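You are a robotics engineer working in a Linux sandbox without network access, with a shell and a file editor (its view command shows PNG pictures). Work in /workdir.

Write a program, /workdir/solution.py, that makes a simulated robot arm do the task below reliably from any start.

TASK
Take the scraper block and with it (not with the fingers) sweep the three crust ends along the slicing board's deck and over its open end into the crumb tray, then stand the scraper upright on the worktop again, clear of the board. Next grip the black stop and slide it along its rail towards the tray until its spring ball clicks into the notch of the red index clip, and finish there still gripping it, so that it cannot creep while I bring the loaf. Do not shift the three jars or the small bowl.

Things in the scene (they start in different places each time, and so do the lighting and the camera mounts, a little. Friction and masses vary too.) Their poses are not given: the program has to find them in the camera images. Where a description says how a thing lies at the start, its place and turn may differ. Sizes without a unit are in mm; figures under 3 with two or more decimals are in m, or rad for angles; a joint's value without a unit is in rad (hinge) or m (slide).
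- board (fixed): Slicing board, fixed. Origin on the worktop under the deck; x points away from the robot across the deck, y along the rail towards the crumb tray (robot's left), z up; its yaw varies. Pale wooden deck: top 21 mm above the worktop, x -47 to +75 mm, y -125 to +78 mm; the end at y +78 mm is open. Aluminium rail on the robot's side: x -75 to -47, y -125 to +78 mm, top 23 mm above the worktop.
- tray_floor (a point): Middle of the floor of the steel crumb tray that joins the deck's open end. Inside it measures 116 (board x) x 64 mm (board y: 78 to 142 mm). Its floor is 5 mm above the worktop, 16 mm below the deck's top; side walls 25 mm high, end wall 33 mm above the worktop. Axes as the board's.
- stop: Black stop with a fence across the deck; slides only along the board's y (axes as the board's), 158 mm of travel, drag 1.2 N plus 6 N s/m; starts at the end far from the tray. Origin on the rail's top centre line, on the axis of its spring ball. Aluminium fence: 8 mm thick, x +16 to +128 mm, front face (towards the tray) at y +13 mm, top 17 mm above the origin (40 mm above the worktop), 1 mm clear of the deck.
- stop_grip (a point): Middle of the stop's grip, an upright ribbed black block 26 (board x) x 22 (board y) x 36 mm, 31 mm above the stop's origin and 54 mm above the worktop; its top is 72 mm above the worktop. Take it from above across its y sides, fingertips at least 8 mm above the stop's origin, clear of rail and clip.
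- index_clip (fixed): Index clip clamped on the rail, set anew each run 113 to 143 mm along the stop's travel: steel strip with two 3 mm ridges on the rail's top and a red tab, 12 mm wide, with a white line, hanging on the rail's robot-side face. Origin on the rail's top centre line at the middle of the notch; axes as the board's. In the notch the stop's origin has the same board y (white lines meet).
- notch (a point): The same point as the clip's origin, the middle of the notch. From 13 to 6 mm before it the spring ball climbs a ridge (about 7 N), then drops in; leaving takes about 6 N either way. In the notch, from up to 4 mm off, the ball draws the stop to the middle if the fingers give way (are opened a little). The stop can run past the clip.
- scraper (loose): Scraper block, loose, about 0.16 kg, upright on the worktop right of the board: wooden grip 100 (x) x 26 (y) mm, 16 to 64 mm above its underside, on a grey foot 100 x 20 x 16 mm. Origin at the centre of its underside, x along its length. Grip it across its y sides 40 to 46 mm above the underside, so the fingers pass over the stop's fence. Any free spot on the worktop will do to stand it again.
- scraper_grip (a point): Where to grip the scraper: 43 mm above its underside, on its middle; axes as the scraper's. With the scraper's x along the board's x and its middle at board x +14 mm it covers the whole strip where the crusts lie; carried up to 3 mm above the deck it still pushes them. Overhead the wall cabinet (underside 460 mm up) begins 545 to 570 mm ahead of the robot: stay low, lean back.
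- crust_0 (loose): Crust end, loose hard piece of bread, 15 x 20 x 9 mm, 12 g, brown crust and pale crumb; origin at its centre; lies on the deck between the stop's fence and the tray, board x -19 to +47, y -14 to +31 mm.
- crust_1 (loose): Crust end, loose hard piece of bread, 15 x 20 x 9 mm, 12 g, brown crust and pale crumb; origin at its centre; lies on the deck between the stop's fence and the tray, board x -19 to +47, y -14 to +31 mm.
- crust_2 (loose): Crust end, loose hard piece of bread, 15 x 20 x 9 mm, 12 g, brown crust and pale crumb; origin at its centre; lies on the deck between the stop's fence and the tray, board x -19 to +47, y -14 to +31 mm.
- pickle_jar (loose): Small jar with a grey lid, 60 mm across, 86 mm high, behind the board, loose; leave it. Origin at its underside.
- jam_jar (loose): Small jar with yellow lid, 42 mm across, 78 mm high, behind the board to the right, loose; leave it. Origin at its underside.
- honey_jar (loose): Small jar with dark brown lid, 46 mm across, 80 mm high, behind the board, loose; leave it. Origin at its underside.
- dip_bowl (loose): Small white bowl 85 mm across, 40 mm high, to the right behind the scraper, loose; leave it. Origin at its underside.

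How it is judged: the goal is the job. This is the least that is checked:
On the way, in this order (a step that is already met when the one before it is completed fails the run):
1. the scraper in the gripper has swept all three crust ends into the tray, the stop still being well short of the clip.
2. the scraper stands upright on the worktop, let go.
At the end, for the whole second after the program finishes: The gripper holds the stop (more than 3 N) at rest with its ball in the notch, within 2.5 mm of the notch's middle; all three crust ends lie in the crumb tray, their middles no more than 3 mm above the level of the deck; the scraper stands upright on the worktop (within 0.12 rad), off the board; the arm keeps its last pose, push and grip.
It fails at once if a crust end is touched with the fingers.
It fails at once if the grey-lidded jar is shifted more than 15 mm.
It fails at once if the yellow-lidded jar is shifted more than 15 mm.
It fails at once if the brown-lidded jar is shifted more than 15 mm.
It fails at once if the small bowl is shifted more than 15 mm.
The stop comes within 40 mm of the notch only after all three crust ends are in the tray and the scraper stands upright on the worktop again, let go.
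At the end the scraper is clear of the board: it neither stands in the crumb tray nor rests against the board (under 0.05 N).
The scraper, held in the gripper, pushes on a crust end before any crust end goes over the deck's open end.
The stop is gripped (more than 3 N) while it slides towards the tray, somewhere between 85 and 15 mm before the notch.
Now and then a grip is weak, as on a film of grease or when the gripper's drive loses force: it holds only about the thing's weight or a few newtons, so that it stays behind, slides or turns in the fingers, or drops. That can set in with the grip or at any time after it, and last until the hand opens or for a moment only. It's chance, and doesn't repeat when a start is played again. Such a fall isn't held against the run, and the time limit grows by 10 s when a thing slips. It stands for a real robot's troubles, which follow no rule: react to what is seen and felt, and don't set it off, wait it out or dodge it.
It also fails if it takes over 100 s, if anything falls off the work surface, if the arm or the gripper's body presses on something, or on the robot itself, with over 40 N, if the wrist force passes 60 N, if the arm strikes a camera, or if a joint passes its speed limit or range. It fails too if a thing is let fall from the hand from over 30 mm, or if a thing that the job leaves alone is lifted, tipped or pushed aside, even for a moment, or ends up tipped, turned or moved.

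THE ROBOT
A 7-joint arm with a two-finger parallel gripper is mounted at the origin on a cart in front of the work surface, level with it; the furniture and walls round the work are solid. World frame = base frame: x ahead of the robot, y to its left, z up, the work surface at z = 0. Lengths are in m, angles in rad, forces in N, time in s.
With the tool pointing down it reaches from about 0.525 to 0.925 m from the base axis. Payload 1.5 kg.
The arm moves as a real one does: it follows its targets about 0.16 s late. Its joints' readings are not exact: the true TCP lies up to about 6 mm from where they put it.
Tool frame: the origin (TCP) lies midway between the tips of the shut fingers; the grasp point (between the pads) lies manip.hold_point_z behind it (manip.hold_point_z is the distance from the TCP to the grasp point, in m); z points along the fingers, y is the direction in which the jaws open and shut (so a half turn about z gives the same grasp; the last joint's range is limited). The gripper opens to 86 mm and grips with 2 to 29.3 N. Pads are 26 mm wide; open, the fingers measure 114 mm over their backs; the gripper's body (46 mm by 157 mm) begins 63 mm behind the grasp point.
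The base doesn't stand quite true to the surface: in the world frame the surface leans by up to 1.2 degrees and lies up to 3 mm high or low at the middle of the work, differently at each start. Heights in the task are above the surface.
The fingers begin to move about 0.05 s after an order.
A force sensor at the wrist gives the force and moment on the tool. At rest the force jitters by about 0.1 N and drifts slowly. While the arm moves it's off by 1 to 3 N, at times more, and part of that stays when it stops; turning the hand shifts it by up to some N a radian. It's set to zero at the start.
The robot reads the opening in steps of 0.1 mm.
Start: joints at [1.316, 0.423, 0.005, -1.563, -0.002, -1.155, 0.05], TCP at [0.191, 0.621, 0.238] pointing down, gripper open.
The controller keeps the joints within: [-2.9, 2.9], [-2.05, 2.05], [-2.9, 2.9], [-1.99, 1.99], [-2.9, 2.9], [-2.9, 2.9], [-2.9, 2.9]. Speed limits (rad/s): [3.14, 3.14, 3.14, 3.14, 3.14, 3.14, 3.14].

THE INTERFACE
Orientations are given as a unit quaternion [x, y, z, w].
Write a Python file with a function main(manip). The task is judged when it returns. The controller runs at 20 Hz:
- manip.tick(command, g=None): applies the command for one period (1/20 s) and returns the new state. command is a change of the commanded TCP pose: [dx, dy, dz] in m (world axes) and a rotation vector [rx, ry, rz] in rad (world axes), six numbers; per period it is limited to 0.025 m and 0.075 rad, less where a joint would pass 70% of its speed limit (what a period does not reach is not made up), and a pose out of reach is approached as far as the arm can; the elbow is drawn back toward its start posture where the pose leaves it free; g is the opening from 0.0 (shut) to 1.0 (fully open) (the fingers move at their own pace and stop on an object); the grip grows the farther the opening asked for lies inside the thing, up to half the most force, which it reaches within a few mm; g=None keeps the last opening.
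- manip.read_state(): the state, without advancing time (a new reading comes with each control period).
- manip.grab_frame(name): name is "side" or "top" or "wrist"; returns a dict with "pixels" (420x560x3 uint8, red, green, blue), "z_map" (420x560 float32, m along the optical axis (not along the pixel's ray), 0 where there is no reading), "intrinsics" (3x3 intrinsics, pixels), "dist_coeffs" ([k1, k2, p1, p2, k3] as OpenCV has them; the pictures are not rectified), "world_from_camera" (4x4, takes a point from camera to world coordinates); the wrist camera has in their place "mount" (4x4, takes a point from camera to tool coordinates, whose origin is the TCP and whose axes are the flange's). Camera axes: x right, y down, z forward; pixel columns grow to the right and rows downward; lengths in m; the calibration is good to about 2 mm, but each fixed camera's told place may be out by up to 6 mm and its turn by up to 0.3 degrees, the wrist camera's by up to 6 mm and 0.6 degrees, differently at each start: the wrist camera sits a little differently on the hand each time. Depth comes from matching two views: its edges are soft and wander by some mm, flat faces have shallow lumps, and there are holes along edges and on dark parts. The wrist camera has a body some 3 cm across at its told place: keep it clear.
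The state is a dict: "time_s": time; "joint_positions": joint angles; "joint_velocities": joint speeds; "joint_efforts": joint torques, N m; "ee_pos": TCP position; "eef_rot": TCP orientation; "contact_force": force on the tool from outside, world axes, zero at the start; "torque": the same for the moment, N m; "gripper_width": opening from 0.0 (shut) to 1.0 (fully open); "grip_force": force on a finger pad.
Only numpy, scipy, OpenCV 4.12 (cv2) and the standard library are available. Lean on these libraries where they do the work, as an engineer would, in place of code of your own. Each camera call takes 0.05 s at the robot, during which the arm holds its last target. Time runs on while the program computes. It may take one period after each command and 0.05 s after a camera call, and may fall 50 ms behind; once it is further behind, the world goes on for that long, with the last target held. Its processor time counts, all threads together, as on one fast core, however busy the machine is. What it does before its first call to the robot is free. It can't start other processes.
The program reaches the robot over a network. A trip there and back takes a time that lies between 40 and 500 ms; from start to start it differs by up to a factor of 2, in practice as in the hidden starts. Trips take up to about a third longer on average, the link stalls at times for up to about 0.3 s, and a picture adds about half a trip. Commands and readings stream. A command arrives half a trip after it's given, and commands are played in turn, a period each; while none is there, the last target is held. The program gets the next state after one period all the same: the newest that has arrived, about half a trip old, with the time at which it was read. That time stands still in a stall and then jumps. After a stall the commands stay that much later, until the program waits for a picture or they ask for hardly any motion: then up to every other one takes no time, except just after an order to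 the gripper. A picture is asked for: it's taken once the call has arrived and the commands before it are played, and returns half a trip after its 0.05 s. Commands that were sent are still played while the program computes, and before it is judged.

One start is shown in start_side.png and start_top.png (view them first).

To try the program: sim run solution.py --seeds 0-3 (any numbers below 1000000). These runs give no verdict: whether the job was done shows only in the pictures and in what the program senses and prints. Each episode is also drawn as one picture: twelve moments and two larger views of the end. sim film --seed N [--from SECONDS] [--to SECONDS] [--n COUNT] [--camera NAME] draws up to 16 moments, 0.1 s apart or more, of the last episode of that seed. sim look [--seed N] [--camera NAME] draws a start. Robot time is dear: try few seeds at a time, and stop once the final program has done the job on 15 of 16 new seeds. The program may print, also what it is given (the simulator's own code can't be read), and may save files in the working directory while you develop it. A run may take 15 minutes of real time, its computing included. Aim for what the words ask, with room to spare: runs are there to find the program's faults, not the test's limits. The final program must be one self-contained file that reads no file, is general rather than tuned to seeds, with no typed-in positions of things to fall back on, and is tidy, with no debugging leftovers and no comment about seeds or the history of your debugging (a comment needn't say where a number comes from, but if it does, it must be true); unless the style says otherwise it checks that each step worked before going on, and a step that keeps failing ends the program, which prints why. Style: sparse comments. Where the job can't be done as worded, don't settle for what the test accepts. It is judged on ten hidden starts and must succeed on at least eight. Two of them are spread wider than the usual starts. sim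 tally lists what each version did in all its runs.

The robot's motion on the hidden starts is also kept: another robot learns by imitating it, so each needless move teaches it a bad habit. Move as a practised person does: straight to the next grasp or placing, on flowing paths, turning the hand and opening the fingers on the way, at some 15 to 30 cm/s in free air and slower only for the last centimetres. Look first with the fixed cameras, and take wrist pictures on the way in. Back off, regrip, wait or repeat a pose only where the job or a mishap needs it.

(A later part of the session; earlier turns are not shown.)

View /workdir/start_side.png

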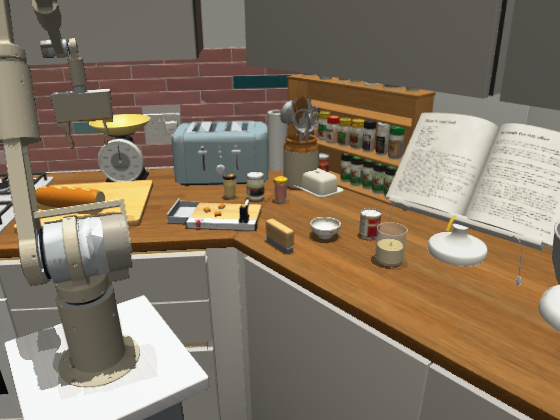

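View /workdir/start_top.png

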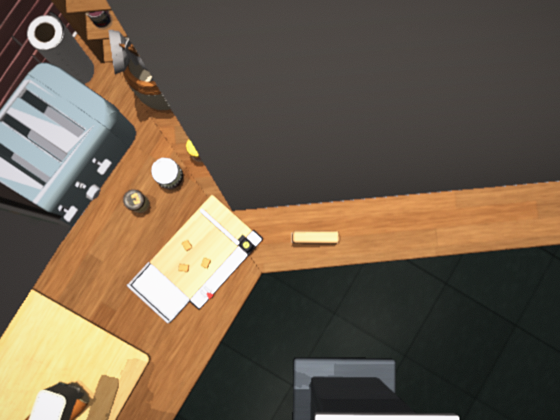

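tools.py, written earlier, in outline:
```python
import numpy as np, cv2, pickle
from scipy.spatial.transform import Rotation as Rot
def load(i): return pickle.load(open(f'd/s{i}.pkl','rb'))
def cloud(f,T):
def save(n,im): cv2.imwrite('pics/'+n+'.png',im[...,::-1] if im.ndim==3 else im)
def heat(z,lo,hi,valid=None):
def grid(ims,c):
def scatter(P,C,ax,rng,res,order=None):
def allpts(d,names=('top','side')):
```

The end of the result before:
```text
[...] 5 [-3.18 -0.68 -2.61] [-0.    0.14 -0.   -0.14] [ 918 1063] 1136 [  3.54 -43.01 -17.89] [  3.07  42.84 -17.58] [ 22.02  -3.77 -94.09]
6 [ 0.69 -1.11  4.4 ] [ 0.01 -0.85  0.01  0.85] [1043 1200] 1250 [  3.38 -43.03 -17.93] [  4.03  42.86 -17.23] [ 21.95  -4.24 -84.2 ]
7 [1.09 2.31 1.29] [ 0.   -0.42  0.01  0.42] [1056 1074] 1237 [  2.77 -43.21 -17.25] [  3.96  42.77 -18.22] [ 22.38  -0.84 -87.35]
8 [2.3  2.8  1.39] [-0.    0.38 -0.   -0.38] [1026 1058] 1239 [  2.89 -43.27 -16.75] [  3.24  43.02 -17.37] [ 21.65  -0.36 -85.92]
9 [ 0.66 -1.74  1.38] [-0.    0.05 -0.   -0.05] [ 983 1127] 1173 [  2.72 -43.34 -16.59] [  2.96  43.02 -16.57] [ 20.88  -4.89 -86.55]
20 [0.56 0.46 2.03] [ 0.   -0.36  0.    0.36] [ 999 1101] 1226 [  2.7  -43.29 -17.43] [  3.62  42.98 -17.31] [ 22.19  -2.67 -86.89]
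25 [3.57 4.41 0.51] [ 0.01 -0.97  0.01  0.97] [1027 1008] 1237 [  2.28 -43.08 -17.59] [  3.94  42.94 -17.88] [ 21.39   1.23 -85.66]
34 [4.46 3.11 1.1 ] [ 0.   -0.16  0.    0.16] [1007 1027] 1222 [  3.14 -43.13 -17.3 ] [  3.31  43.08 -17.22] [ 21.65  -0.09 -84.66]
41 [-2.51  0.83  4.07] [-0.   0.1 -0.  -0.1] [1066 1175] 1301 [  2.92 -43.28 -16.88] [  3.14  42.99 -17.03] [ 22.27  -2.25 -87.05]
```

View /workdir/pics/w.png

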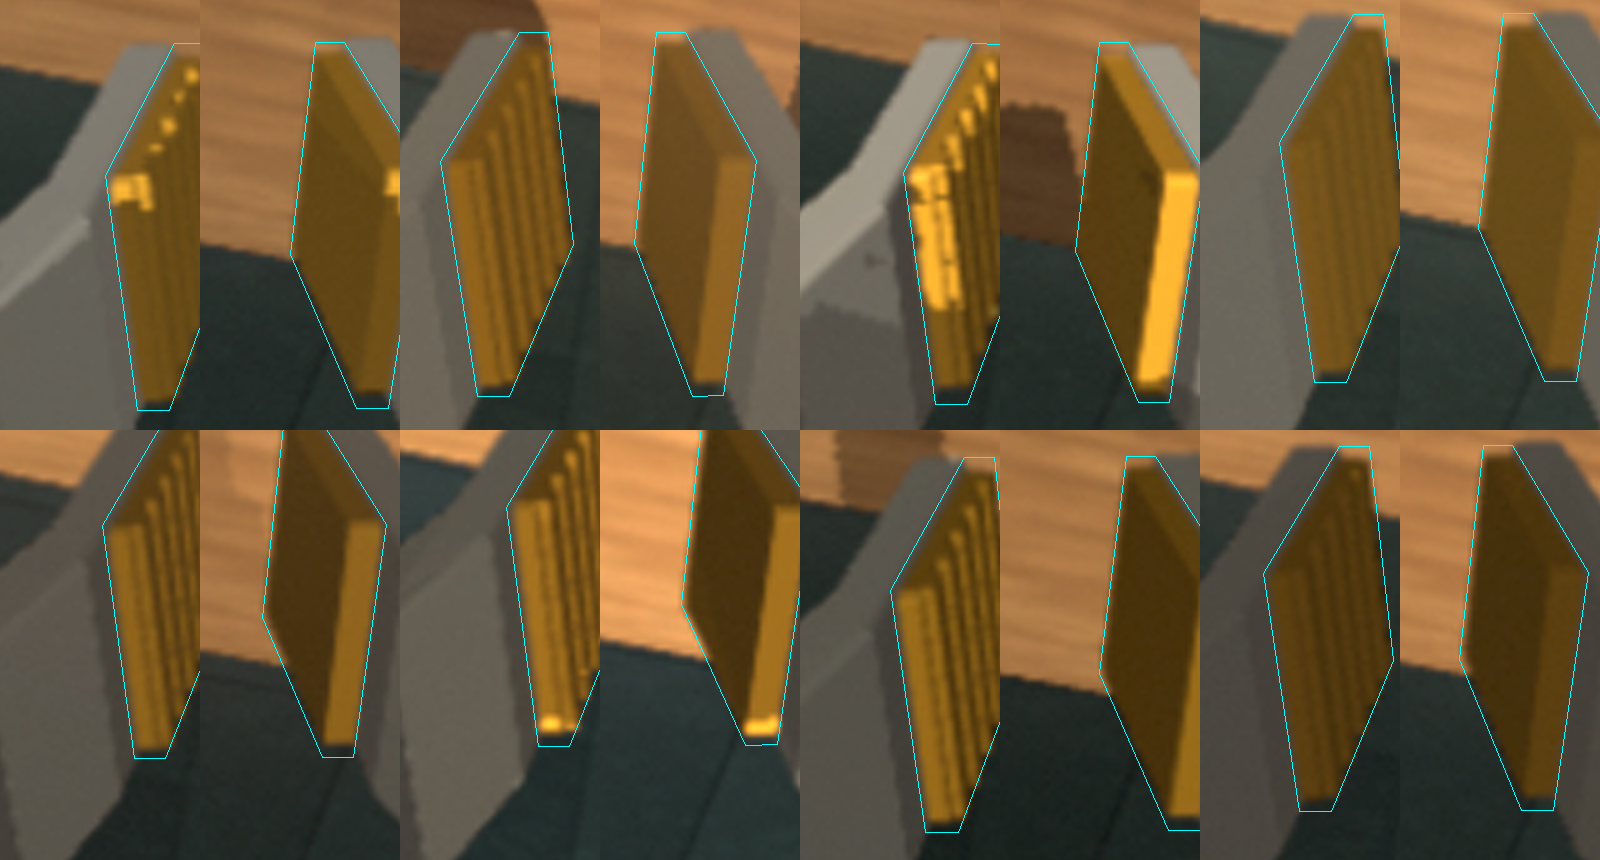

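```bash
cd /workdir; cat > solution.py <<'E'
"""Sweep the crust ends into the tray with the scraper, then slide the stop into its notch.

Poses are 4x4 matrices in a frame whose z axis is the worktop's normal.
"""
import itertools

import cv2
import numpy as np
from scipy import ndimage
from scipy.optimize import least_squares
from scipy.spatial.transform import Rotation

MM = 0.001
DT = 0.05
JAW = 86 * MM
FAST, SLOW = 0.27, 0.09
LEAN = np.radians(12)

DECK, DECK_END, SWEEP_X = 21 * MM, 78 * MM, 14 * MM
RAIL_X, FENCE_TOP, STOP_TOP = -61 * MM, 40 * MM, 72 * MM
SCRAPER_TOP, SCRAPER_WIDTH, STOP_WIDTH = 64 * MM, 26 * MM, 22 * MM

# Outlines from above, in mm: x0, x1, y0, y1, top.
BOARD_SHAPE = [(-47, 75, -125, 78, 21), (-75, -47, -125, 78, 23), (-44, 72, 78, 142, 5),
               (-46, 74, 141, 145, 30)]
SCRAPER_SHAPE = [(-50, 50, -13, 13, 64)]
# Top edges, anticlockwise, in mm: start, end, top, and the signal that falls outwards.
BOARD_EDGES = [((75, -120), (75, 73), 21, "height"), ((68, 78), (-40, 78), 21, "wood"),
               ((-47, 70), (-47, -120), 22, "wood"), ((-40, -125), (70, -125), 21, "height")]
SCRAPER_EDGES = [((50, -7), (50, 7), 64, "height"), ((44, 13), (-44, 13), 64, "height"),
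                 ((-50, 7), (-50, -7), 64, "height"), ((-44, -13), (44, -13), 64, "height")]


class Mishap(Exception):
    """A step did not work."""


# ---------------------------------------------------------------- geometry

def pose(position=(0, 0, 0), rotation=Rotation.identity()):
    T = np.eye(4)
    T[:3, :3], T[:3, 3] = rotation.as_matrix(), position
    return T


def flat(x=0.0, y=0.0, z=0.0, yaw=0.0):
    return pose((x, y, z), Rotation.from_euler("z", yaw))


def yaw_of(T):
    return np.arctan2(-T[0, 1], T[1, 1])


def turn_of(T):
    return Rotation.from_matrix(T[:3, :3])


def apply(T, points):
    return np.asarray(points) @ T[:3, :3].T + T[:3, 3]


def local(T, points):
    return (np.asarray(points) - T[:3, 3]) @ T[:3, :3]


def at_height(T, z):
    return flat(z=z - T[2, 3]) @ T


def inside(points, x, y, z):
    """Mask of the points within the bounds, which are in mm."""
    low, high = np.array([x, y, z]).T * MM
    return ((points > low) & (points < high)).all(-1)


def fit_plane(points, tolerances):
    """z = a x + b y + c of the lowest large surface among the points."""
    A = np.c_[points[:, :2], np.ones(len(points))]
    plane = np.array([0, 0, np.percentile(points[:, 2], 25)])
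    for tolerance in tolerances:
        near = abs(A @ plane - points[:, 2]) < tolerance * MM
        plane = np.linalg.lstsq(A[near], points[near, 2], rcond=None)[0]
    return plane


def tilt_of(plane):
    return Rotation.align_vectors([-plane[0], -plane[1], 1], [0, 0, 1])[0]


# ---------------------------------------------------------------- vision

class View:
    """A picture with a point in space for each pixel (NaN where there is none)."""
    rays = {}

    def __init__(self, name, frame, camera):
        self.lens = frame["intrinsics"], frame["dist_coeffs"]
        self.rgb = frame["pixels"].astype(np.float32)
        depth = cv2.medianBlur(frame["z_map"], 3)
        if name not in self.rays:
            xy, _ = cv2.initInverseRectificationMap(*self.lens, None, np.eye(3), depth.shape[::-1],
                                                    cv2.CV_32FC2)
            self.rays[name] = np.dstack([xy, np.ones_like(depth)])
        self.points = self.rays[name] * np.where(depth > 0, depth, np.nan)[..., None]
        self.camera = np.eye(4)
        self.shift(camera)

    def shift(self, T):
        self.camera = T @ self.camera
        self.points = cv2.transform(self.points, T[:3])

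    def within(self, T):
        return cv2.transform(self.points, np.linalg.inv(T)[:3])

    def cloud(self, step=1):
        points = self.points[::step, ::step].reshape(-1, 3)
        return points[np.isfinite(points[:, 2])]

    def project(self, points):
        seen = local(self.camera, points.reshape(-1, 3))
        uv = cv2.projectPoints(seen, np.zeros(3), np.zeros(3), *self.lens)[0]
        return uv.reshape(*points.shape[:-1], 2).astype(np.float32)

    def worktop(self, tolerances):
        points = self.cloud(4)
        reach = np.hypot(points[:, 0], points[:, 1])
        points = points[(abs(points[:, 2]) < 25 * MM) & (reach > 0.45) & (reach < 0.85)]
        if len(points) < 200:
            raise Mishap("the worktop is not in view")
        return fit_plane(points, tolerances)


class HeightMap:
    """Highest point per square cell, NaN where nothing on the worktop was seen."""

    def __init__(self, points, corner, size, cell):
        self.corner, self.cell = np.array(corner), cell
        shape = (np.array(size) / cell).astype(int)
        ij = np.rint((points[:, :2] - corner) / cell).astype(int)
        keep = ((ij >= 0) & (ij < shape)).all(1) & (points[:, 2] > -0.015) & (points[:, 2] < 0.2)
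        self.z = np.full(shape, np.nan, np.float32)
        np.fmax.at(self.z, tuple(ij[keep].T), points[keep, 2].astype(np.float32))

    def read(self, image, points):
        ij = (points[..., :2] - self.corner) / self.cell
        return ndimage.map_coordinates(image, np.moveaxis(ij, -1, 0), order=1)

    def match(self, shape, yaws, tolerance, margin=18 * MM):
        """Best place for an outline on clear ground, and a score of at most 1."""
        boxes = np.array(shape) * MM
        n = int((np.hypot(abs(boxes[:, :2]).max(), abs(boxes[:, 2:4]).max()) + margin) / self.cell)
        grid = np.moveaxis(np.mgrid[-n:n + 1, -n:n + 1], 0, -1) * self.cell
        seen = np.isfinite(self.z).astype(np.float32)
        z = np.clip(np.nan_to_num(self.z), 0, 1.4 * boxes[:, 4].max()) / tolerance
        best = -np.inf, None
        for yaw in yaws:
            x, y = np.moveaxis(grid @ flat(yaw=yaw)[:2, :2], -1, 0)
            model, mask = np.zeros((2,) + x.shape, np.float32)
            for x0, x1, y0, y1, top in boxes:
                out = np.max([x0 - x, x - x1, y0 - y, y - y1], 0)
                model[out < 0], mask[out < margin] = top / tolerance, 1
            model = cv2.GaussianBlur(model, (0, 0), 0.7) * mask
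            terms = (seen - z * z, mask), (2 * z, model), (-seen, model * model)
            score = sum(cv2.filter2D(image, -1, kernel, borderType=cv2.BORDER_CONSTANT)
                        for image, kernel in terms) / mask.sum()
            ij = np.unravel_index(score.argmax(), score.shape)
            if score[ij] > best[0]:
                best = score[ij], flat(*(self.corner + np.array(ij) * self.cell), 0, yaw)
        return best


def calibrate_mount(frame, width):
    """Correct the wrist camera's told mount so that it sees the pads where they are."""
    depth, rgb = frame["z_map"], frame["pixels"] + np.float32(1)
    hand = cv2.morphologyEx(np.uint8((depth > 0) & (depth < 0.2)), cv2.MORPH_CLOSE, np.ones((5, 5)))
    rgb /= np.median(rgb[hand > 0][::20], 0)
    yellow = hand & (rgb[..., 2] < 0.58 * rgb[..., 1])
    _, _, stats, centres = cv2.connectedComponentsWithStats(yellow)
    pads = 1 + np.argsort(-stats[1:, cv2.CC_STAT_AREA])[:2]
    if len(pads) < 2:
        raise Mishap("the wrist camera does not see the finger pads")
    seen = centres[pads[np.argsort(centres[pads, 0])]]
    corners = np.array(list(itertools.product((-13, 13), (0, 3), (-23, 0)))) * MM + (0, width / 2, 0)

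    def mount(p):
        return flat(*p[:3] * MM, np.radians(p[3])) @ frame["mount"]

    def misfit(p):
        model = []
        for side in (-1, 1):
            uv = cv2.projectPoints(local(mount(p), corners * (1, side, 1)), np.zeros(3), np.zeros(3),
                                   frame["intrinsics"], frame["dist_coeffs"])[0]
            m = cv2.moments(cv2.convexHull(uv.astype(np.float32)))
            model.append((m["m10"] / m["m00"], m["m01"] / m["m00"]))
        return np.r_[(seen - model).ravel(), p[3]]

    fit = least_squares(lambda p: misfit(p - 10), np.full(4, 10.0), diff_step=0.01).x - 10
    if abs(fit[:3]).max() > 10:
        raise Mishap("the finger pads are not where the wrist camera should see them")
    return mount(fit)


def fit_edges(view, T, edges, reach):
    """Shift and turn T in its own xy plane onto the edges seen within reach of the model's."""
    signals = {"height": np.maximum(view.within(T)[..., 2], -0.01),
               "wood": view.rgb[..., 0] - view.rgb[..., 2]}
    steps = np.arange(-reach, reach + 1e-6, 0.4 * MM)
    rows, offsets = [], []
    for start, end, top, kind in edges:
        start, end = np.array([[*start, top], [*end, top]]) * MM
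        length = np.linalg.norm(end - start)
        out = np.cross(end - start, (0, 0, 1)) / length
        spots = np.linspace(start, end, max(12, int(length / (4 * MM))))
        uv = view.project(apply(T, spots[:, None] + steps[:, None] * out))
        height, signal = (cv2.remap(signals[k], uv, None, cv2.INTER_LINEAR, borderValue=np.nan)
                          for k in ("height", kind))
        fall = -ndimage.gaussian_filter1d(signal, 2, axis=1, order=1, mode="nearest")
        fall = np.nan_to_num(fall)
        peak = fall.argmax(1)
        good = ((abs(height[:, 0] - top * MM) < 4 * MM) & (height[:, -1] < (top + 5) * MM)
                & (peak > 1) & (peak < len(steps) - 2) & np.isfinite(signal).all(1)
                & (signal[:, 0] - signal[:, -1] > (8 * MM if kind == "height" else 12)))
        weight = np.clip(fall - 0.5 * fall.max(1, keepdims=True), 0, None)[good]
        trust = 1 if kind == "wood" else 0.5
        offsets.append(trust * weight @ steps / weight.sum(1))
        rows.append(trust * np.c_[np.tile(out[:2], (good.sum(), 1)), np.cross(spots[good], out)[:, 2]])
    A, b = np.vstack(rows), np.concatenate(offsets)
    if (abs(A[:, :2]) > 0.1).sum(0).min() < 5:
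        raise Mishap("too few edges in view")
    x, y, yaw = least_squares(lambda p: A @ p - b, np.zeros(3), lambda p: A, loss="soft_l1",
                              f_scale=0.4 * MM, gtol=1e-12).x
    return T @ flat(x, y, 0, yaw)


def refine(view, guess, shape, edges, tolerance):
    """Pose of something upright that a wrist view shows near its guessed pose."""
    guess = at_height(guess, view.ground)
    half = abs(np.array(shape)[:, :4]).max() * MM + 50 * MM
    heights = HeightMap(local(guess, view.cloud(2)), (-half, -half), (2 * half, 2 * half), 4 * MM)
    score, T = heights.match(shape, np.radians(np.arange(-9, 10, 3)), tolerance)
    if score < 0.15:
        raise Mishap("the wrist camera does not find what it came for")
    T = guess @ T
    x0, x1, y0, y1, top = shape[0]
    points = view.within(T)[::2, ::2]
    face = points[inside(points, (x0 + 6, x1 - 6), (y0 + 6, y1 - 6), (top - 6, top + 6))]
    if len(face) < 30:
        raise Mishap("the top face is not at its height")
    T = T @ flat(z=np.median(face[:, 2]) - top * MM)
    for reach in (8 * MM, 4 * MM):
        T = fit_edges(view, T, edges, reach)
    return T


def find_stop(view, board):
    """Board y of the stop, from the top of its fence."""
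    points = view.within(board)
    y = points[inside(points, (-25, 60), (-115, 75), (37, 43))][:, 1]
    if len(y) < 100:
        raise Mishap("the stop's fence is not in view")
    counts, bins = np.histogram(y, np.arange(-0.12, 0.08, 2 * MM))
    y = y[abs(y - bins[ndimage.uniform_filter1d(counts, 5).argmax()]) < 8 * MM]
    return np.mean(np.percentile(y, [20, 80])) - 9 * MM


def find_notch(view, board):
    """Board y of the notch, from the clip's red tab."""
    r, g, b = np.moveaxis(view.rgb, -1, 0)
    red = (r > 2.6 * g) & (r > 2.2 * b) & (r > 40)
    rays = View.rays["wrist"][red] @ (board[:3, :3].T @ view.camera[:3, :3]).T
    eye = local(board, view.camera[:3, 3])
    points = eye + rays * (25 * MM - eye[2]) / rays[:, 2:]
    points = points[inside(points, (-86, -55), (-20, 65), (0, 50))]
    if len(points) < 25:
        raise Mishap("the red clip is not in view")
    return points[:, 1].mean()


def find_crusts(view, board, stop):
    """Board points of whatever crust lies on the deck between the fence and the tray."""
    points = view.within(board)
    raised = inside(points, (-44, 73), (stop / MM + 18, 75), (26, 37))
    # The soft edges of tall things pass through these heights too.
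    tall = cv2.dilate(np.uint8(points[..., 2] > 44 * MM), np.ones((9, 9)))
    raised = cv2.morphologyEx(np.uint8(raised & (tall == 0)), cv2.MORPH_OPEN, np.ones((5, 5)))
    return points[raised > 0]


# ---------------------------------------------------------------- motion

class Arm:
    def __init__(self, manip):
        self.manip = manip
        self.state = manip.read_state()
        self.surface = np.eye(4)
        self.target = self.measured()
        self.speed = 0.0
        self.holding = None

    def measured(self):
        tool = pose(self.state["ee_pos"], Rotation.from_quat(self.state["eef_rot"]))
        return np.linalg.inv(self.surface) @ tool

    @property
    def width(self):
        return self.state["gripper_width"] * JAW

    @property
    def force(self):
        return self.state["contact_force"] @ self.surface[:3, :3]

    def grasp(self, position, lean):
        """Tool pose that takes a point across y from above, leaning back towards -x."""
        T = pose(position, Rotation.from_euler("YX", [-lean, np.pi]))
        return T @ flat(z=self.manip.hold_point_z)

    def step(self, target, width=None):
        old, new = self.surface @ self.target, self.surface @ target
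        command = np.r_[new[:3, 3] - old[:3, 3], (turn_of(new) * turn_of(old).inv()).as_rotvec()]
        before = self.state
        self.state = self.manip.tick(command, None if width is None else width / JAW)
        self.target = target
        elapsed = self.state["time_s"] - before["time_s"]
        if elapsed > 0:
            self.speed = np.linalg.norm(self.state["ee_pos"] - before["ee_pos"]) / elapsed

    def move(self, *legs, width=None, until=None):
        """Flow through (pose, speed) legs with rounded corners. True if until() cut it short."""
        first = turn_of(self.target)
        knots, times = [np.r_[self.target[:3, 3], 0, 0, 0]], [0.0]
        for T, speed in legs:
            knots.append(np.r_[T[:3, 3], (turn_of(T) * first.inv()).as_rotvec()])
            distance, angle = np.linalg.norm((knots[-1] - knots[-2]).reshape(2, 3), axis=1)
            times.append(times[-1] + max(distance / speed, angle / 1.0, 1e-3))
        window = np.hanning(10)[1:-1]
        pad = (len(window) - 1) * DT
        t = np.arange(DT - pad, times[-1] + pad + DT, DT)
        path = [np.convolve(np.interp(t, times, k), window / window.sum(), "valid")
                for k in np.transpose(knots)]
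        for p in np.transpose(path):
            self.step(pose(p[:3], Rotation.from_rotvec(p[3:]) * first), width)
            if until and until():
                return True
            self.watch()
        return False

    def watch(self):
        if self.holding and self.width < self.holding - 4 * MM:
            raise Mishap("the grip was lost")
        if np.linalg.norm(self.force) > 25:
            raise Mishap("the hand ran into something")

    def settle(self):
        for _ in range(20):
            self.step(self.target)
            if self.speed < 0.012:
                break

    def close(self, size):
        for _ in range(24):
            before = self.width
            self.step(self.target, size - 10 * MM)
            if self.state["grip_force"] > 10 and abs(self.width - before) < 0.3 * MM:
                break
        if abs(self.width - size) > 4 * MM or self.state["grip_force"] < 6:
            raise Mishap("no firm grip")
        self.holding = size

    def open(self, width):
        self.holding = None
        wide_enough = min(self.width + 3 * MM, width - MM)
        for _ in range(20):
            self.step(self.target, width)
            if self.width > wide_enough:
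                break


# ---------------------------------------------------------------- the job

class Job:
    def __init__(self, manip):
        self.manip, self.arm = manip, Arm(manip)
        self.mount = calibrate_mount(manip.grab_frame("wrist"), self.arm.width)
        self.survey()

    def fixed_view(self, name):
        """View levelled on the worktop, and the lean and height that it took to do so."""
        frame = self.manip.grab_frame(name)
        view = View(name, frame, frame["world_from_camera"])
        plane = view.worktop((14, 10, 7, 5, 5, 4, 4))
        view.shift(np.linalg.inv(pose((0, 0, plane[2]), tilt_of(plane))))
        return view, plane

    def survey(self):
        (top, plane), (side, other) = self.fixed_view("top"), self.fixed_view("side")
        plane = (plane + other) / 2
        self.arm.surface = pose((0, 0, plane[2]), tilt_of(plane))
        self.arm.target = self.arm.measured()
        self.map, behind = (HeightMap(v.cloud(), (0.2, -0.4), (0.7, 1.25), 5 * MM) for v in (top, side))
        self.map.z = np.where(np.isnan(self.map.z), behind.z, self.map.z)
        score, self.board = self.map.match(BOARD_SHAPE, np.radians(np.arange(0, 100, 5)), 12 * MM)
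        if score < 0.2:
            raise Mishap("the fixed cameras do not find the board")
        score, scraper = self.map.match(SCRAPER_SHAPE, np.radians(np.arange(0, 180, 9)), 30 * MM)
        if score < 0.3:
            raise Mishap("the fixed cameras do not find the scraper")
        self.scraper = self.home = scraper
        self.spot = self.free_spot()
        self.stop = -105 * MM

    def free_spot(self):
        """Nearest place to the tray, in the board's frame, with room for scraper and hand."""
        z = ndimage.median_filter(np.nan_to_num(self.map.z, nan=0.03), 3)
        low, tall = (ndimage.distance_transform_edt(z < limit) * self.map.cell
                     for limit in (12 * MM, 55 * MM))
        spots = np.mgrid[-40:200:5, 0:300:5, 0:1].reshape(3, -1).T * MM
        end = np.array([SWEEP_X, DECK_END, 0])

        def room(image, points):
            return self.map.read(image, apply(self.board, points))

        ok = (room(tall, spots) > 0.1) & (room(tall, (spots + end) / 2) > 0.08)
        for x, y in [(x, 0) for x in range(-40, 41, 20)] + [(0, -20), (0, 20)]:
            ok &= room(low, spots + np.array([x, y, 0]) * MM) > 30 * MM
        reach = np.linalg.norm(apply(self.board, spots), axis=1)
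        spots = spots[ok & (reach > 0.6) & (reach < 0.82)]
        if len(spots):
            return flat(*spots[np.linalg.norm(spots - end, axis=1).argmin()])

    def look(self):
        """Wrist view, levelled about the fingertips, from the pose that the arm has come to."""
        arm = self.arm
        arm.settle()
        frame = self.manip.grab_frame("wrist")
        arm.state = self.manip.read_state()
        tool = arm.target = arm.measured()
        view = View("wrist", frame, tool @ self.mount)
        plane = view.worktop((8, 5, 3, 2, 2))
        view.shift(pose(tool[:3, 3], tilt_of(plane).inv()) @ flat(*-tool[:3, 3]))
        view.ground = plane @ (tool[0, 3], tool[1, 3], 1)
        return view

    def see_board(self, view):
        self.board = refine(view, self.board, BOARD_SHAPE, BOARD_EDGES, 12 * MM)
        self.stop = find_stop(view, self.board)

    def see_held(self, view):
        """Update the tool's pose on the scraper from the part of its top that shows."""
        tool = self.arm.target
        scraper = tool @ np.linalg.inv(self.grip)
        points = view.within(scraper)[::2, ::2]
        top = points[inside(points, (-30, 35), (-7, 7), (25, 90))]
        if len(top) < 100:
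            raise Mishap("the scraper is not in the hand")
        slope, height = least_squares(lambda p: p[0] * top[:, 0] + p[1] - top[:, 2],
                                      [0, np.median(top[:, 2])], loss="soft_l1", f_scale=MM).x
        scraper = scraper @ pose((0, 0, height), tilt_of((slope, 0))) @ flat(z=-SCRAPER_TOP)
        for reach in (10 * MM, 4 * MM):
            shift = local(scraper, fit_edges(view, scraper, SCRAPER_EDGES, reach)[:3, 3])
            scraper = scraper @ flat(x=shift[0])
        print("held", (np.linalg.inv(tool @ np.linalg.inv(self.grip)) @ scraper)[:3, 3] / MM, np.degrees(slope))
        self.grip = np.linalg.inv(scraper) @ tool

    def take_scraper(self):
        arm = self.arm
        self.grip = arm.grasp((0, 0, 43 * MM), LEAN)
        hover = at_height(self.scraper @ self.grip, 0.1)
        via = at_height(self.board @ flat(RAIL_X, -0.1) @ self.grip, 0.125)
        arm.move((via, FAST), (hover, FAST), width=56 * MM)
        view = self.look()
        self.scraper = self.home = refine(view, self.scraper, SCRAPER_SHAPE, SCRAPER_EDGES, 30 * MM)
        print("scraper", self.scraper[:3, 3], np.degrees(yaw_of(self.scraper)), view.ground)
        arm.move((self.scraper @ flat(z=38 * MM) @ self.grip, 0.15), (self.scraper @ self.grip, SLOW))
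        arm.close(SCRAPER_WIDTH)

    def sweep(self):
        arm = self.arm
        start = self.board @ flat(SWEEP_X, -55 * MM)
        high = self.scraper[2, 3] + STOP_TOP + 12 * MM
        way = start[:3, 3] - self.scraper[:3, 3]
        share = np.clip(1 - 0.19 / np.linalg.norm(way), 0, 1)
        yaw = yaw_of(self.scraper) * (1 - share) + yaw_of(start) * share
        crest = at_height(flat(*self.scraper[:3, 3] + share * way, yaw), high)
        arm.move((self.scraper @ flat(z=40 * MM) @ self.grip, 0.15), (crest @ self.grip, FAST),
                 (at_height(start, high) @ self.grip, FAST))
        view = self.look()
        self.see_held(view)
        self.see_board(view)
        print("board", self.board[:3, 3], np.degrees(yaw_of(self.board)), view.ground, self.stop)
        y = self.stop + 45 * MM
        legs = [(y, FENCE_TOP + 10 * MM, 0.15), (y, DECK + 2 * MM, SLOW), (74 * MM, DECK + 2 * MM, 0.11)]
        arm.move(*[(self.board @ flat(SWEEP_X, y, z) @ self.grip, v) for y, z, v in legs])
        view = self.look()
        self.see_held(view)
        print("left", len(find_crusts(view, self.board, self.stop)), view.ground)

    def stand_scraper(self):
        arm = self.arm
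        spot = self.board @ self.spot
        here = arm.target @ np.linalg.inv(self.grip)
        high = spot[2, 3] + 46 * MM
        arm.move((at_height(here, high) @ self.grip, 0.12), (at_height(spot, high) @ self.grip, 0.2),
                 (spot @ flat(z=15 * MM) @ self.grip, 0.12), (spot @ flat(z=-MM) @ self.grip, 0.05))
        arm.settle()
        arm.open(44 * MM)
        self.scraper = spot

    def set_stop(self):
        arm = self.arm
        reach = np.linalg.norm(apply(self.board, (RAIL_X, 0.04, 0))[:2])
        lean = np.clip((reach - 0.52) / 0.27, 0, np.radians(15))

        def on_rail(y, z=55 * MM):
            return self.board @ arm.grasp((RAIL_X, y, z), lean)

        hover = on_rail(self.stop, 0.11)
        arm.move((at_height(arm.target, self.scraper[2, 3] + 0.09), 0.16), (hover, FAST))
        view = self.look()
        self.see_board(view)
        notch = find_notch(view, self.board)
        print("board", self.board[:3, 3], np.degrees(yaw_of(self.board)), view.ground, self.stop, notch,
              len(find_crusts(view, self.board, self.stop)))
        self.fixed_view("top")
        arm.move((on_rail(self.stop, 92 * MM), 0.12), (on_rail(self.stop), SLOW))
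        arm.close(STOP_WIDTH)
        arm.move((on_rail(notch - 20 * MM), 0.13), (on_rail(notch), 0.035))
        self.see_board(self.look())
        print("end", (self.stop - notch) / MM, (local(self.board, arm.target[:3, 3])[1] - self.stop) / MM, arm.force @ self.board[:3, :3])
        self.notch = notch


def main(manip):
    try:
        job = Job(manip)
        job.take_scraper()
        job.sweep()
        job.stand_scraper()
        job.set_stop()
        return job
    except Mishap as why:
        print("Stopped:", why)
E
cat > off.py <<'E'
import time
from tools import load,heat,save,grid
import solution as S, numpy as np, cv2
np.set_printoptions(precision=3,suppress=True,linewidth=200)
class M:
    hold_point_z=.0115
    def __init__(s,d):s.d=d
    def read_state(s):return s.d['s']
    def grab_frame(s,n):return s.d[n]
ims=[]
for i in list(range(10))+[20,25,34,41]:
    d=load(i);S.View.rays.clear();t=time.process_time();j=S.Job(M(d));t=time.process_time()-t
    E=j.mount@np.linalg.inv(d['wrist']['mount'])
    print(i,'%.2f'%t,E[:3,3]*1e3,'%.2f'%np.degrees(S.yaw_of(E)),j.board[:2,3],round(np.degrees(S.yaw_of(j.board))),j.scraper[:2,3],round(np.degrees(S.yaw_of(j.scraper))),None if j.spot is None else j.spot[:2,3])
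    im=cv2.resize(heat(np.nan_to_num(j.map.z),-.01,.09,np.isfinite(j.map.z)),None,fx=2,fy=2,interpolation=0)
    def box(T,x0,x1,y0,y1):
        p=S.apply(T,np.array([[x0,y0,0],[x1,y0,0],[x1,y1,0],[x0,y1,0]])/1e3)[:,:2]
        cv2.polylines(im,[np.rint(((p-j.map.corner)/j.map.cell*2+.5)[:,::-1]).astype(np.int32)],True,(255,255,255))
    box(j.board,-75,75,-125,143);box(j.scraper,-50,50,-13,13)
    if j.spot is not None:box(j.board@j.spot,-50,50,-13,13)
    ims.append(im[:,90:])
save('h',grid(ims,4))
E
OMP_NUM_THREADS=1 python3 off.py
```

View /workdir/pics/h.png

```text
0 0.43 [ 3.96  -1.068  1.856] 0.64 [0.485 0.42 ] 45 [0.525 0.01 ] 81 [0.13 0.12]
1 0.43 [3.194 4.768 0.952] 0.16 [0.435 0.41 ] 65 [ 0.515 -0.01 ] 99 [0.145 0.075]
2 0.38 [ 5.153 -0.306 -0.219] -0.49 [0.495 0.415] 50 [0.545 0.05 ] 117 [0.015 0.195]
3 0.38 [0.351 0.588 2.256] 0.46 [0.475 0.405] 60 [0.55 0.09] 90 [0.14  0.095]
4 0.37 [-0.061  0.657 -4.639] 0.40 [0.475 0.425] 45 [0.51  0.095] 99 [0.09  0.185]
5 0.39 [-3.174 -0.683 -2.613] -0.08 [0.49 0.44] 55 [0.49  0.185] 99 [0.085 0.19 ]
6 0.41 [ 0.706 -1.06   4.393] 0.49 [0.47  0.405] 55 [ 0.53 -0.03] 90 [0.135 0.115]
7 0.40 [1.082 2.338 1.291] 0.25 [0.49  0.405] 50 [0.52 0.15] 108 [0.015 0.195]
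8 0.39 [2.314 2.775 1.386] -0.22 [0.485 0.465] 60 [0.52 0.18] 108 [0.14  0.135]
9 0.41 [ 0.663 -1.743  1.373] -0.03 [0.52 0.36] 60 [0.53  0.155] 108 [0.025 0.195]
20 0.39 [0.561 0.481 2.027] 0.21 [0.465 0.385] 60 [0.5   0.175] 99 [0.135 0.1  ]
25 0.41 [3.519 4.495 0.521] 0.57 [0.47  0.405] 55 [0.54 0.02] 72 [0.13  0.105]
34 0.41 [4.461 3.127 1.097] 0.09 [0.46  0.375] 60 [0.515 0.18 ] 126 [0.1  0.18]
41 0.40 [-2.504  0.83   4.069] -0.06 [0.54  0.355] 55 [0.56 0.  ] 99 [0.015 0.2  ]
```

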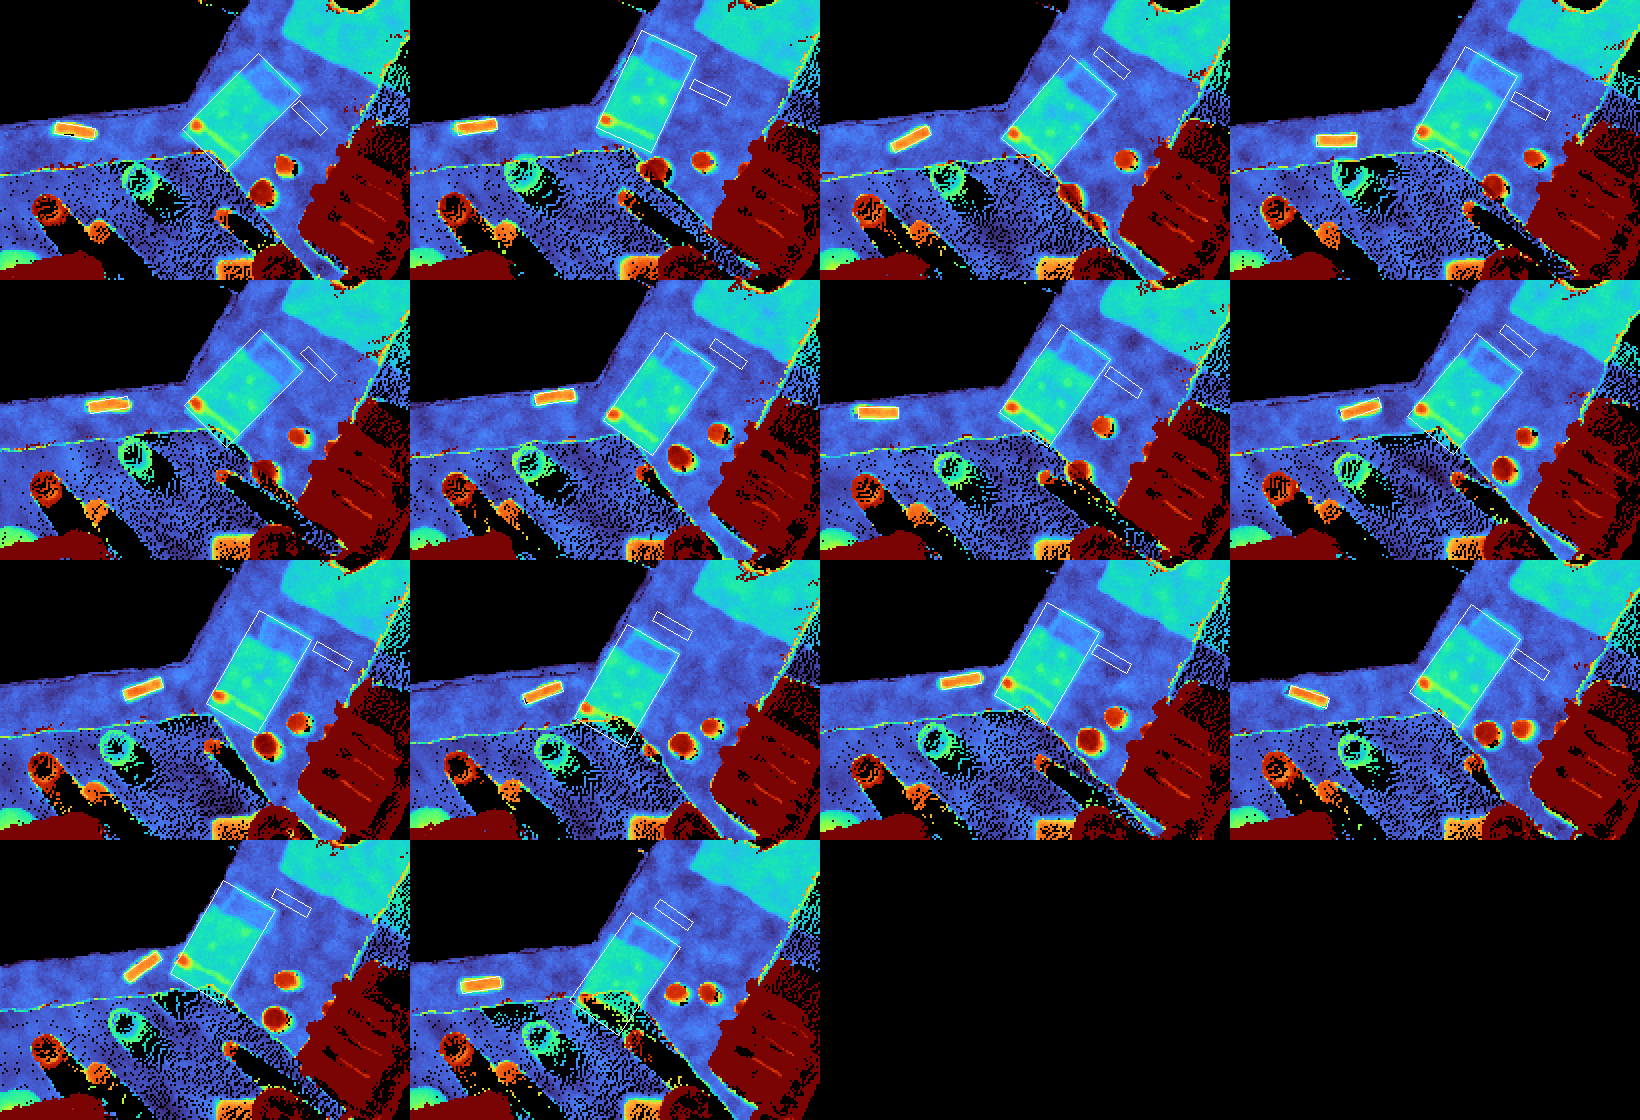

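```bash
cd /workdir; python3 - <<'E'
s=open('solution.py').read()
old=s[s.index("        best = -np.inf, None\n"):s.index("def calibrate_mount")]
new='''
        def best_place(yaw):
            x, y = np.moveaxis(grid @ flat(yaw=yaw)[:2, :2], -1, 0)
            model, mask = np.zeros((2,) + x.shape, np.float32)
            for x0, x1, y0, y1, top in boxes:
                out = np.max([x0 - x, x - x1, y0 - y, y - y1], 0)
                model[out < 0], mask[out < margin] = top / tolerance, 1
            model = cv2.GaussianBlur(model, (0, 0), 0.7) * mask
            terms = (seen - z * z, mask), (2 * z, model), (-seen, model * model)
            score = sum(cv2.filter2D(image, -1, kernel, borderType=cv2.BORDER_CONSTANT)
                        for image, kernel in terms) / mask.sum()
            ij = np.unravel_index(score.argmax(), score.shape)
            return score[ij], *(self.corner + np.array(ij) * self.cell), yaw

        best, third = max(map(best_place, yaws)), (yaws[1] - yaws[0]) / 3
        score, x, y, yaw = max(best, best_place(best[3] - third), best_place(best[3] + third))
        return score, flat(x, y, 0, yaw)


'''
s=s.replace(old,new)
s=s.replace('''        low, tall = (ndimage''','''        cells = np.moveaxis(np.indices(z.shape + (1,))[..., 0], 0, -1) * self.map.cell
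        cells = local(self.board, cells + (*self.map.corner, 0))
        z[inside(cells, (-78, 78), (-128, 147), (-50, 50)) & (z < 0.03)] = 0.03
        low, tall = (ndimage''')
s=s.replace("np.arange(0, 100, 5)","np.arange(0, 100, 6)").replace("np.arange(-9, 10, 3)","np.arange(-8, 9, 4)")
open('solution.py','w').write(s)
E
cat > wrap.py <<'E'

import pickle as _pk, time as _t, os as _os, traceback as _tb
_main = main
class _Rec:
    def __init__(s, m):
        s.m, s.hold_point_z, s.log, s.pics = m, m.hold_point_z, [], []
    def read_state(s): return s.m.read_state()
    def tick(s, c, g=None):
        st = s.m.tick(c, g); s.log.append((st, np.array(c), g)); return st
    def grab_frame(s, n):
        a = s.m.read_state(); f = s.m.grab_frame(n); s.pics.append((n, f, a, s.m.read_state())); return f
def _truth(job):
    arm = job.arm
    y0 = local(job.board, arm.measured()[:3, 3])[1]; s0 = job.stop
    arm.open(32 * MM)
    for _ in range(8): arm.step(arm.target)
    job.see_board(job.look())
    print('TRUTH: released stop moved %.2f mm' % ((job.stop - s0) / MM))
def main(manip):
    np.set_printoptions(precision=4, suppress=True)
    r = _Rec(manip); job = None
    try:
        job = _main(r)
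        print('done at', manip.read_state()['time_s'], 'grip', manip.read_state()['grip_force'])
        if job and TRUTH: _truth(job)
    except Exception: print(_tb.format_exc())
    f = 'd/r_%d_%d.pkl' % (_t.time() * 10 % 1e6, _os.getpid()); print(f)
    _pk.dump((r.log, r.pics), open(f, 'wb'))
E
cat > go.sh <<'E'
#!/bin/bash
# go.sh seeds [TRUTH] [extra file]
(cat solution.py; echo "TRUTH=${2:-0}"; cat wrap.py; [ -n "$3" ] && cat $3) > dev.py
sim run dev.py --seeds $1 > last.log 2>&1; cat last.log; cat last.log >> all.log
awk '/^seed [0-9]+:/{s=$2; sub(":","",s)} /d\/r_/{print "mv "$1" d/run"s".pkl"}' last.log | sh
E
chmod +x go.sh
OMP_NUM_THREADS=1 python3 off.py | cut -c1-200
python3 - <<'E'
import time,pickle
from tools import load
import solution as S, numpy as np
np.set_printoptions(precision=4,suppress=True,linewidth=200)
log,pics=pickle.load(open('d/ex.pkl','rb'))
class M:
    hold_point_z=.0115
    def __init__(s,d):s.d=d
    def read_state(s):return s.d['s']
    def tick(s,*a):return s.d['s']
    def grab_frame(s,n):return s.d[n]
m=M(load(1));j=S.Job(m);B=j.board
for k in['board','deck','stop','shut','open','scr','scr2']:
    f,a,b=pics[k+'_wrist'];m.d=dict(s=b,wrist=f);t=time.process_time();v=j.look()
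    if 'scr' in k:
        T=S.refine(v,j.scraper,S.SCRAPER_SHAPE,S.SCRAPER_EDGES,.03);print(k,T[:3,3],np.degrees(S.yaw_of(T)),v.ground,time.process_time()-t);continue
    j.board=B;j.see_board(v)
    try:n=S.find_notch(v,j.board)
    except S.Mishap:n=0
    print(k,j.board[:3,3],'%.2f ground %.4f stop %.4f notch %.4f'%(np.degrees(S.yaw_of(j.board)),v.ground,j.stop,n),len(S.find_crusts(v,j.board,j.stop)),time.process_time()-t)
E
```

```text
0 0.41 [ 3.96  -1.068  1.856] 0.64 [0.48 0.42] 48 [0.525 0.015] 78 [0.1  0.18]
1 0.39 [3.194 4.768 0.952] 0.16 [0.435 0.41 ] 64 [ 0.515 -0.01 ] 96 [0.15 0.08]
2 0.40 [ 5.153 -0.306 -0.219] -0.49 [0.495 0.415] 50 [0.545 0.05 ] 120 [0.015 0.195]
3 0.40 [0.351 0.588 2.256] 0.46 [0.475 0.405] 58 [0.55 0.09] 93 [0.15  0.095]
4 0.39 [-0.061  0.657 -4.639] 0.40 [0.475 0.42 ] 48 [0.51  0.095] 96 [0.105 0.185]
5 0.40 [-3.174 -0.683 -2.613] -0.08 [0.49 0.44] 52 [0.49  0.185] 96 [0.075 0.195]
6 0.38 [ 0.706 -1.06   4.393] 0.49 [0.47  0.405] 56 [ 0.53  -0.035] 93 [0.105 0.18 ]
7 0.38 [1.082 2.338 1.291] 0.25 [0.49 0.4 ] 52 [0.52 0.15] 105 [0.015 0.195]
8 0.38 [2.314 2.775 1.386] -0.22 [0.485 0.465] 60 [0.52 0.18] 108 [0.135 0.165]
9 0.39 [ 0.663 -1.743  1.373] -0.03 [0.52 0.36] 60 [0.53  0.155] 111 [0.025 0.195]
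20 0.40 [0.561 0.481 2.027] 0.21 [0.465 0.385] 58 [0.5   0.175] 102 [0.105 0.18 ]
25 0.42 [3.519 4.495 0.521] 0.57 [0.47  0.405] 56 [0.54 0.02] 72 [0.15 0.08]
34 0.43 [4.461 3.127 1.097] 0.09 [0.46  0.375] 58 [0.515 0.18 ] 126 [0.105 0.18 ]
41 0.43 [-2.504  0.83   4.069] -0.06 [0.54  0.355] 56 [0.56 0.  ] 96 [0.015 0.2  ]
board [ 0.4461  0.3977 -0.0039] 64.75 ground -0.0040 stop -0.0884 notch 0.0284 1038 0.1129845399999998
deck [ 0.4462  0.3966 -0.0039] 64.65 ground -0.0039 stop -0.0887 notch 0.0000 1026 0.06395452000000001
stop [ 0.4462  0.397  -0.0035] 64.67 ground -0.0035 stop -0.0892 notch 0.0285 1737 0.06824845999999996
shut [ 0.4466  0.3965 -0.0035] 64.65 ground -0.0034 stop -0.0893 notch 0.0283 1713 0.06498310000000007
open [ 0.4466  0.3965 -0.0035] 64.66 ground -0.0035 stop -0.0893 notch 0.0284 1707 0.0627165999999999
scr [ 0.5153 -0.0173 -0.0028] 94.93155749725821 -0.0025543462623283703 0.030111259999999973
Traceback (most recent call last):
  File "<stdin>", line 16, in <module>
  File "/workdir/solution.py", line 244, in refine
    raise Mishap("the wrist camera does not find what it came for")
solution.Mishap: the wrist camera does not find what it came for
```

```bash
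cd /workdir; python3 - <<'E'
s=open('solution.py').read()
s=s.replace('''    heights = HeightMap(local(guess, view.cloud(2)), (-half''','''    points = local(guess, view.cloud(2))
    heights = HeightMap(points[points[:, 2] < 78 * MM], (-half''')
s=s.replace("self.stop = -105 * MM","self.stop = -90 * MM").replace("self.stop + 45 * MM","self.stop + 35 * MM").replace("(-20, 65), (0, 50)","(5, 72), (0, 50)")
open('solution.py','w').write(s)
E
./go.sh 1-1 1
```

```text
seed 1: ran (22.65 s, 0.68 s of it while the program computed)
  peaks (forces smoothed over 0.04 s; joint_speed as a share of its limit): {'wrist_N': 18.93, 'joint_speed': 0.33}
  printed:
    scraper [ 0.5158 -0.0177 -0.0028] 95.13125821653712 -0.002649768571562799
    held [ 1.2852 -0.      0.0705] 0.6279187884325089
    board [ 0.4472  0.3955 -0.004 ] 64.33112190967819 -0.00401610780409618 -0.0889717701971531
    held [-0.1006  0.      0.0787] 0.13752978813180938
    left 0 -0.004104473159057839
    board [ 0.4468  0.3963 -0.0035] 64.62649755751426 -0.00341996600809045 -0.08916355708241464 0.028422780920146235 0
    end -5.9051309193952175 0.21651083354273098 [-6.9976 -0.8573 17.6191]
    done at 20.3083 grip 14.62267979979515
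    TRUTH: released stop moved 0.65 mm
    d/r_148758_1887.pkl
seed 1 drawn, picture: /workdir/pics/film_16_1.png
1 run
```

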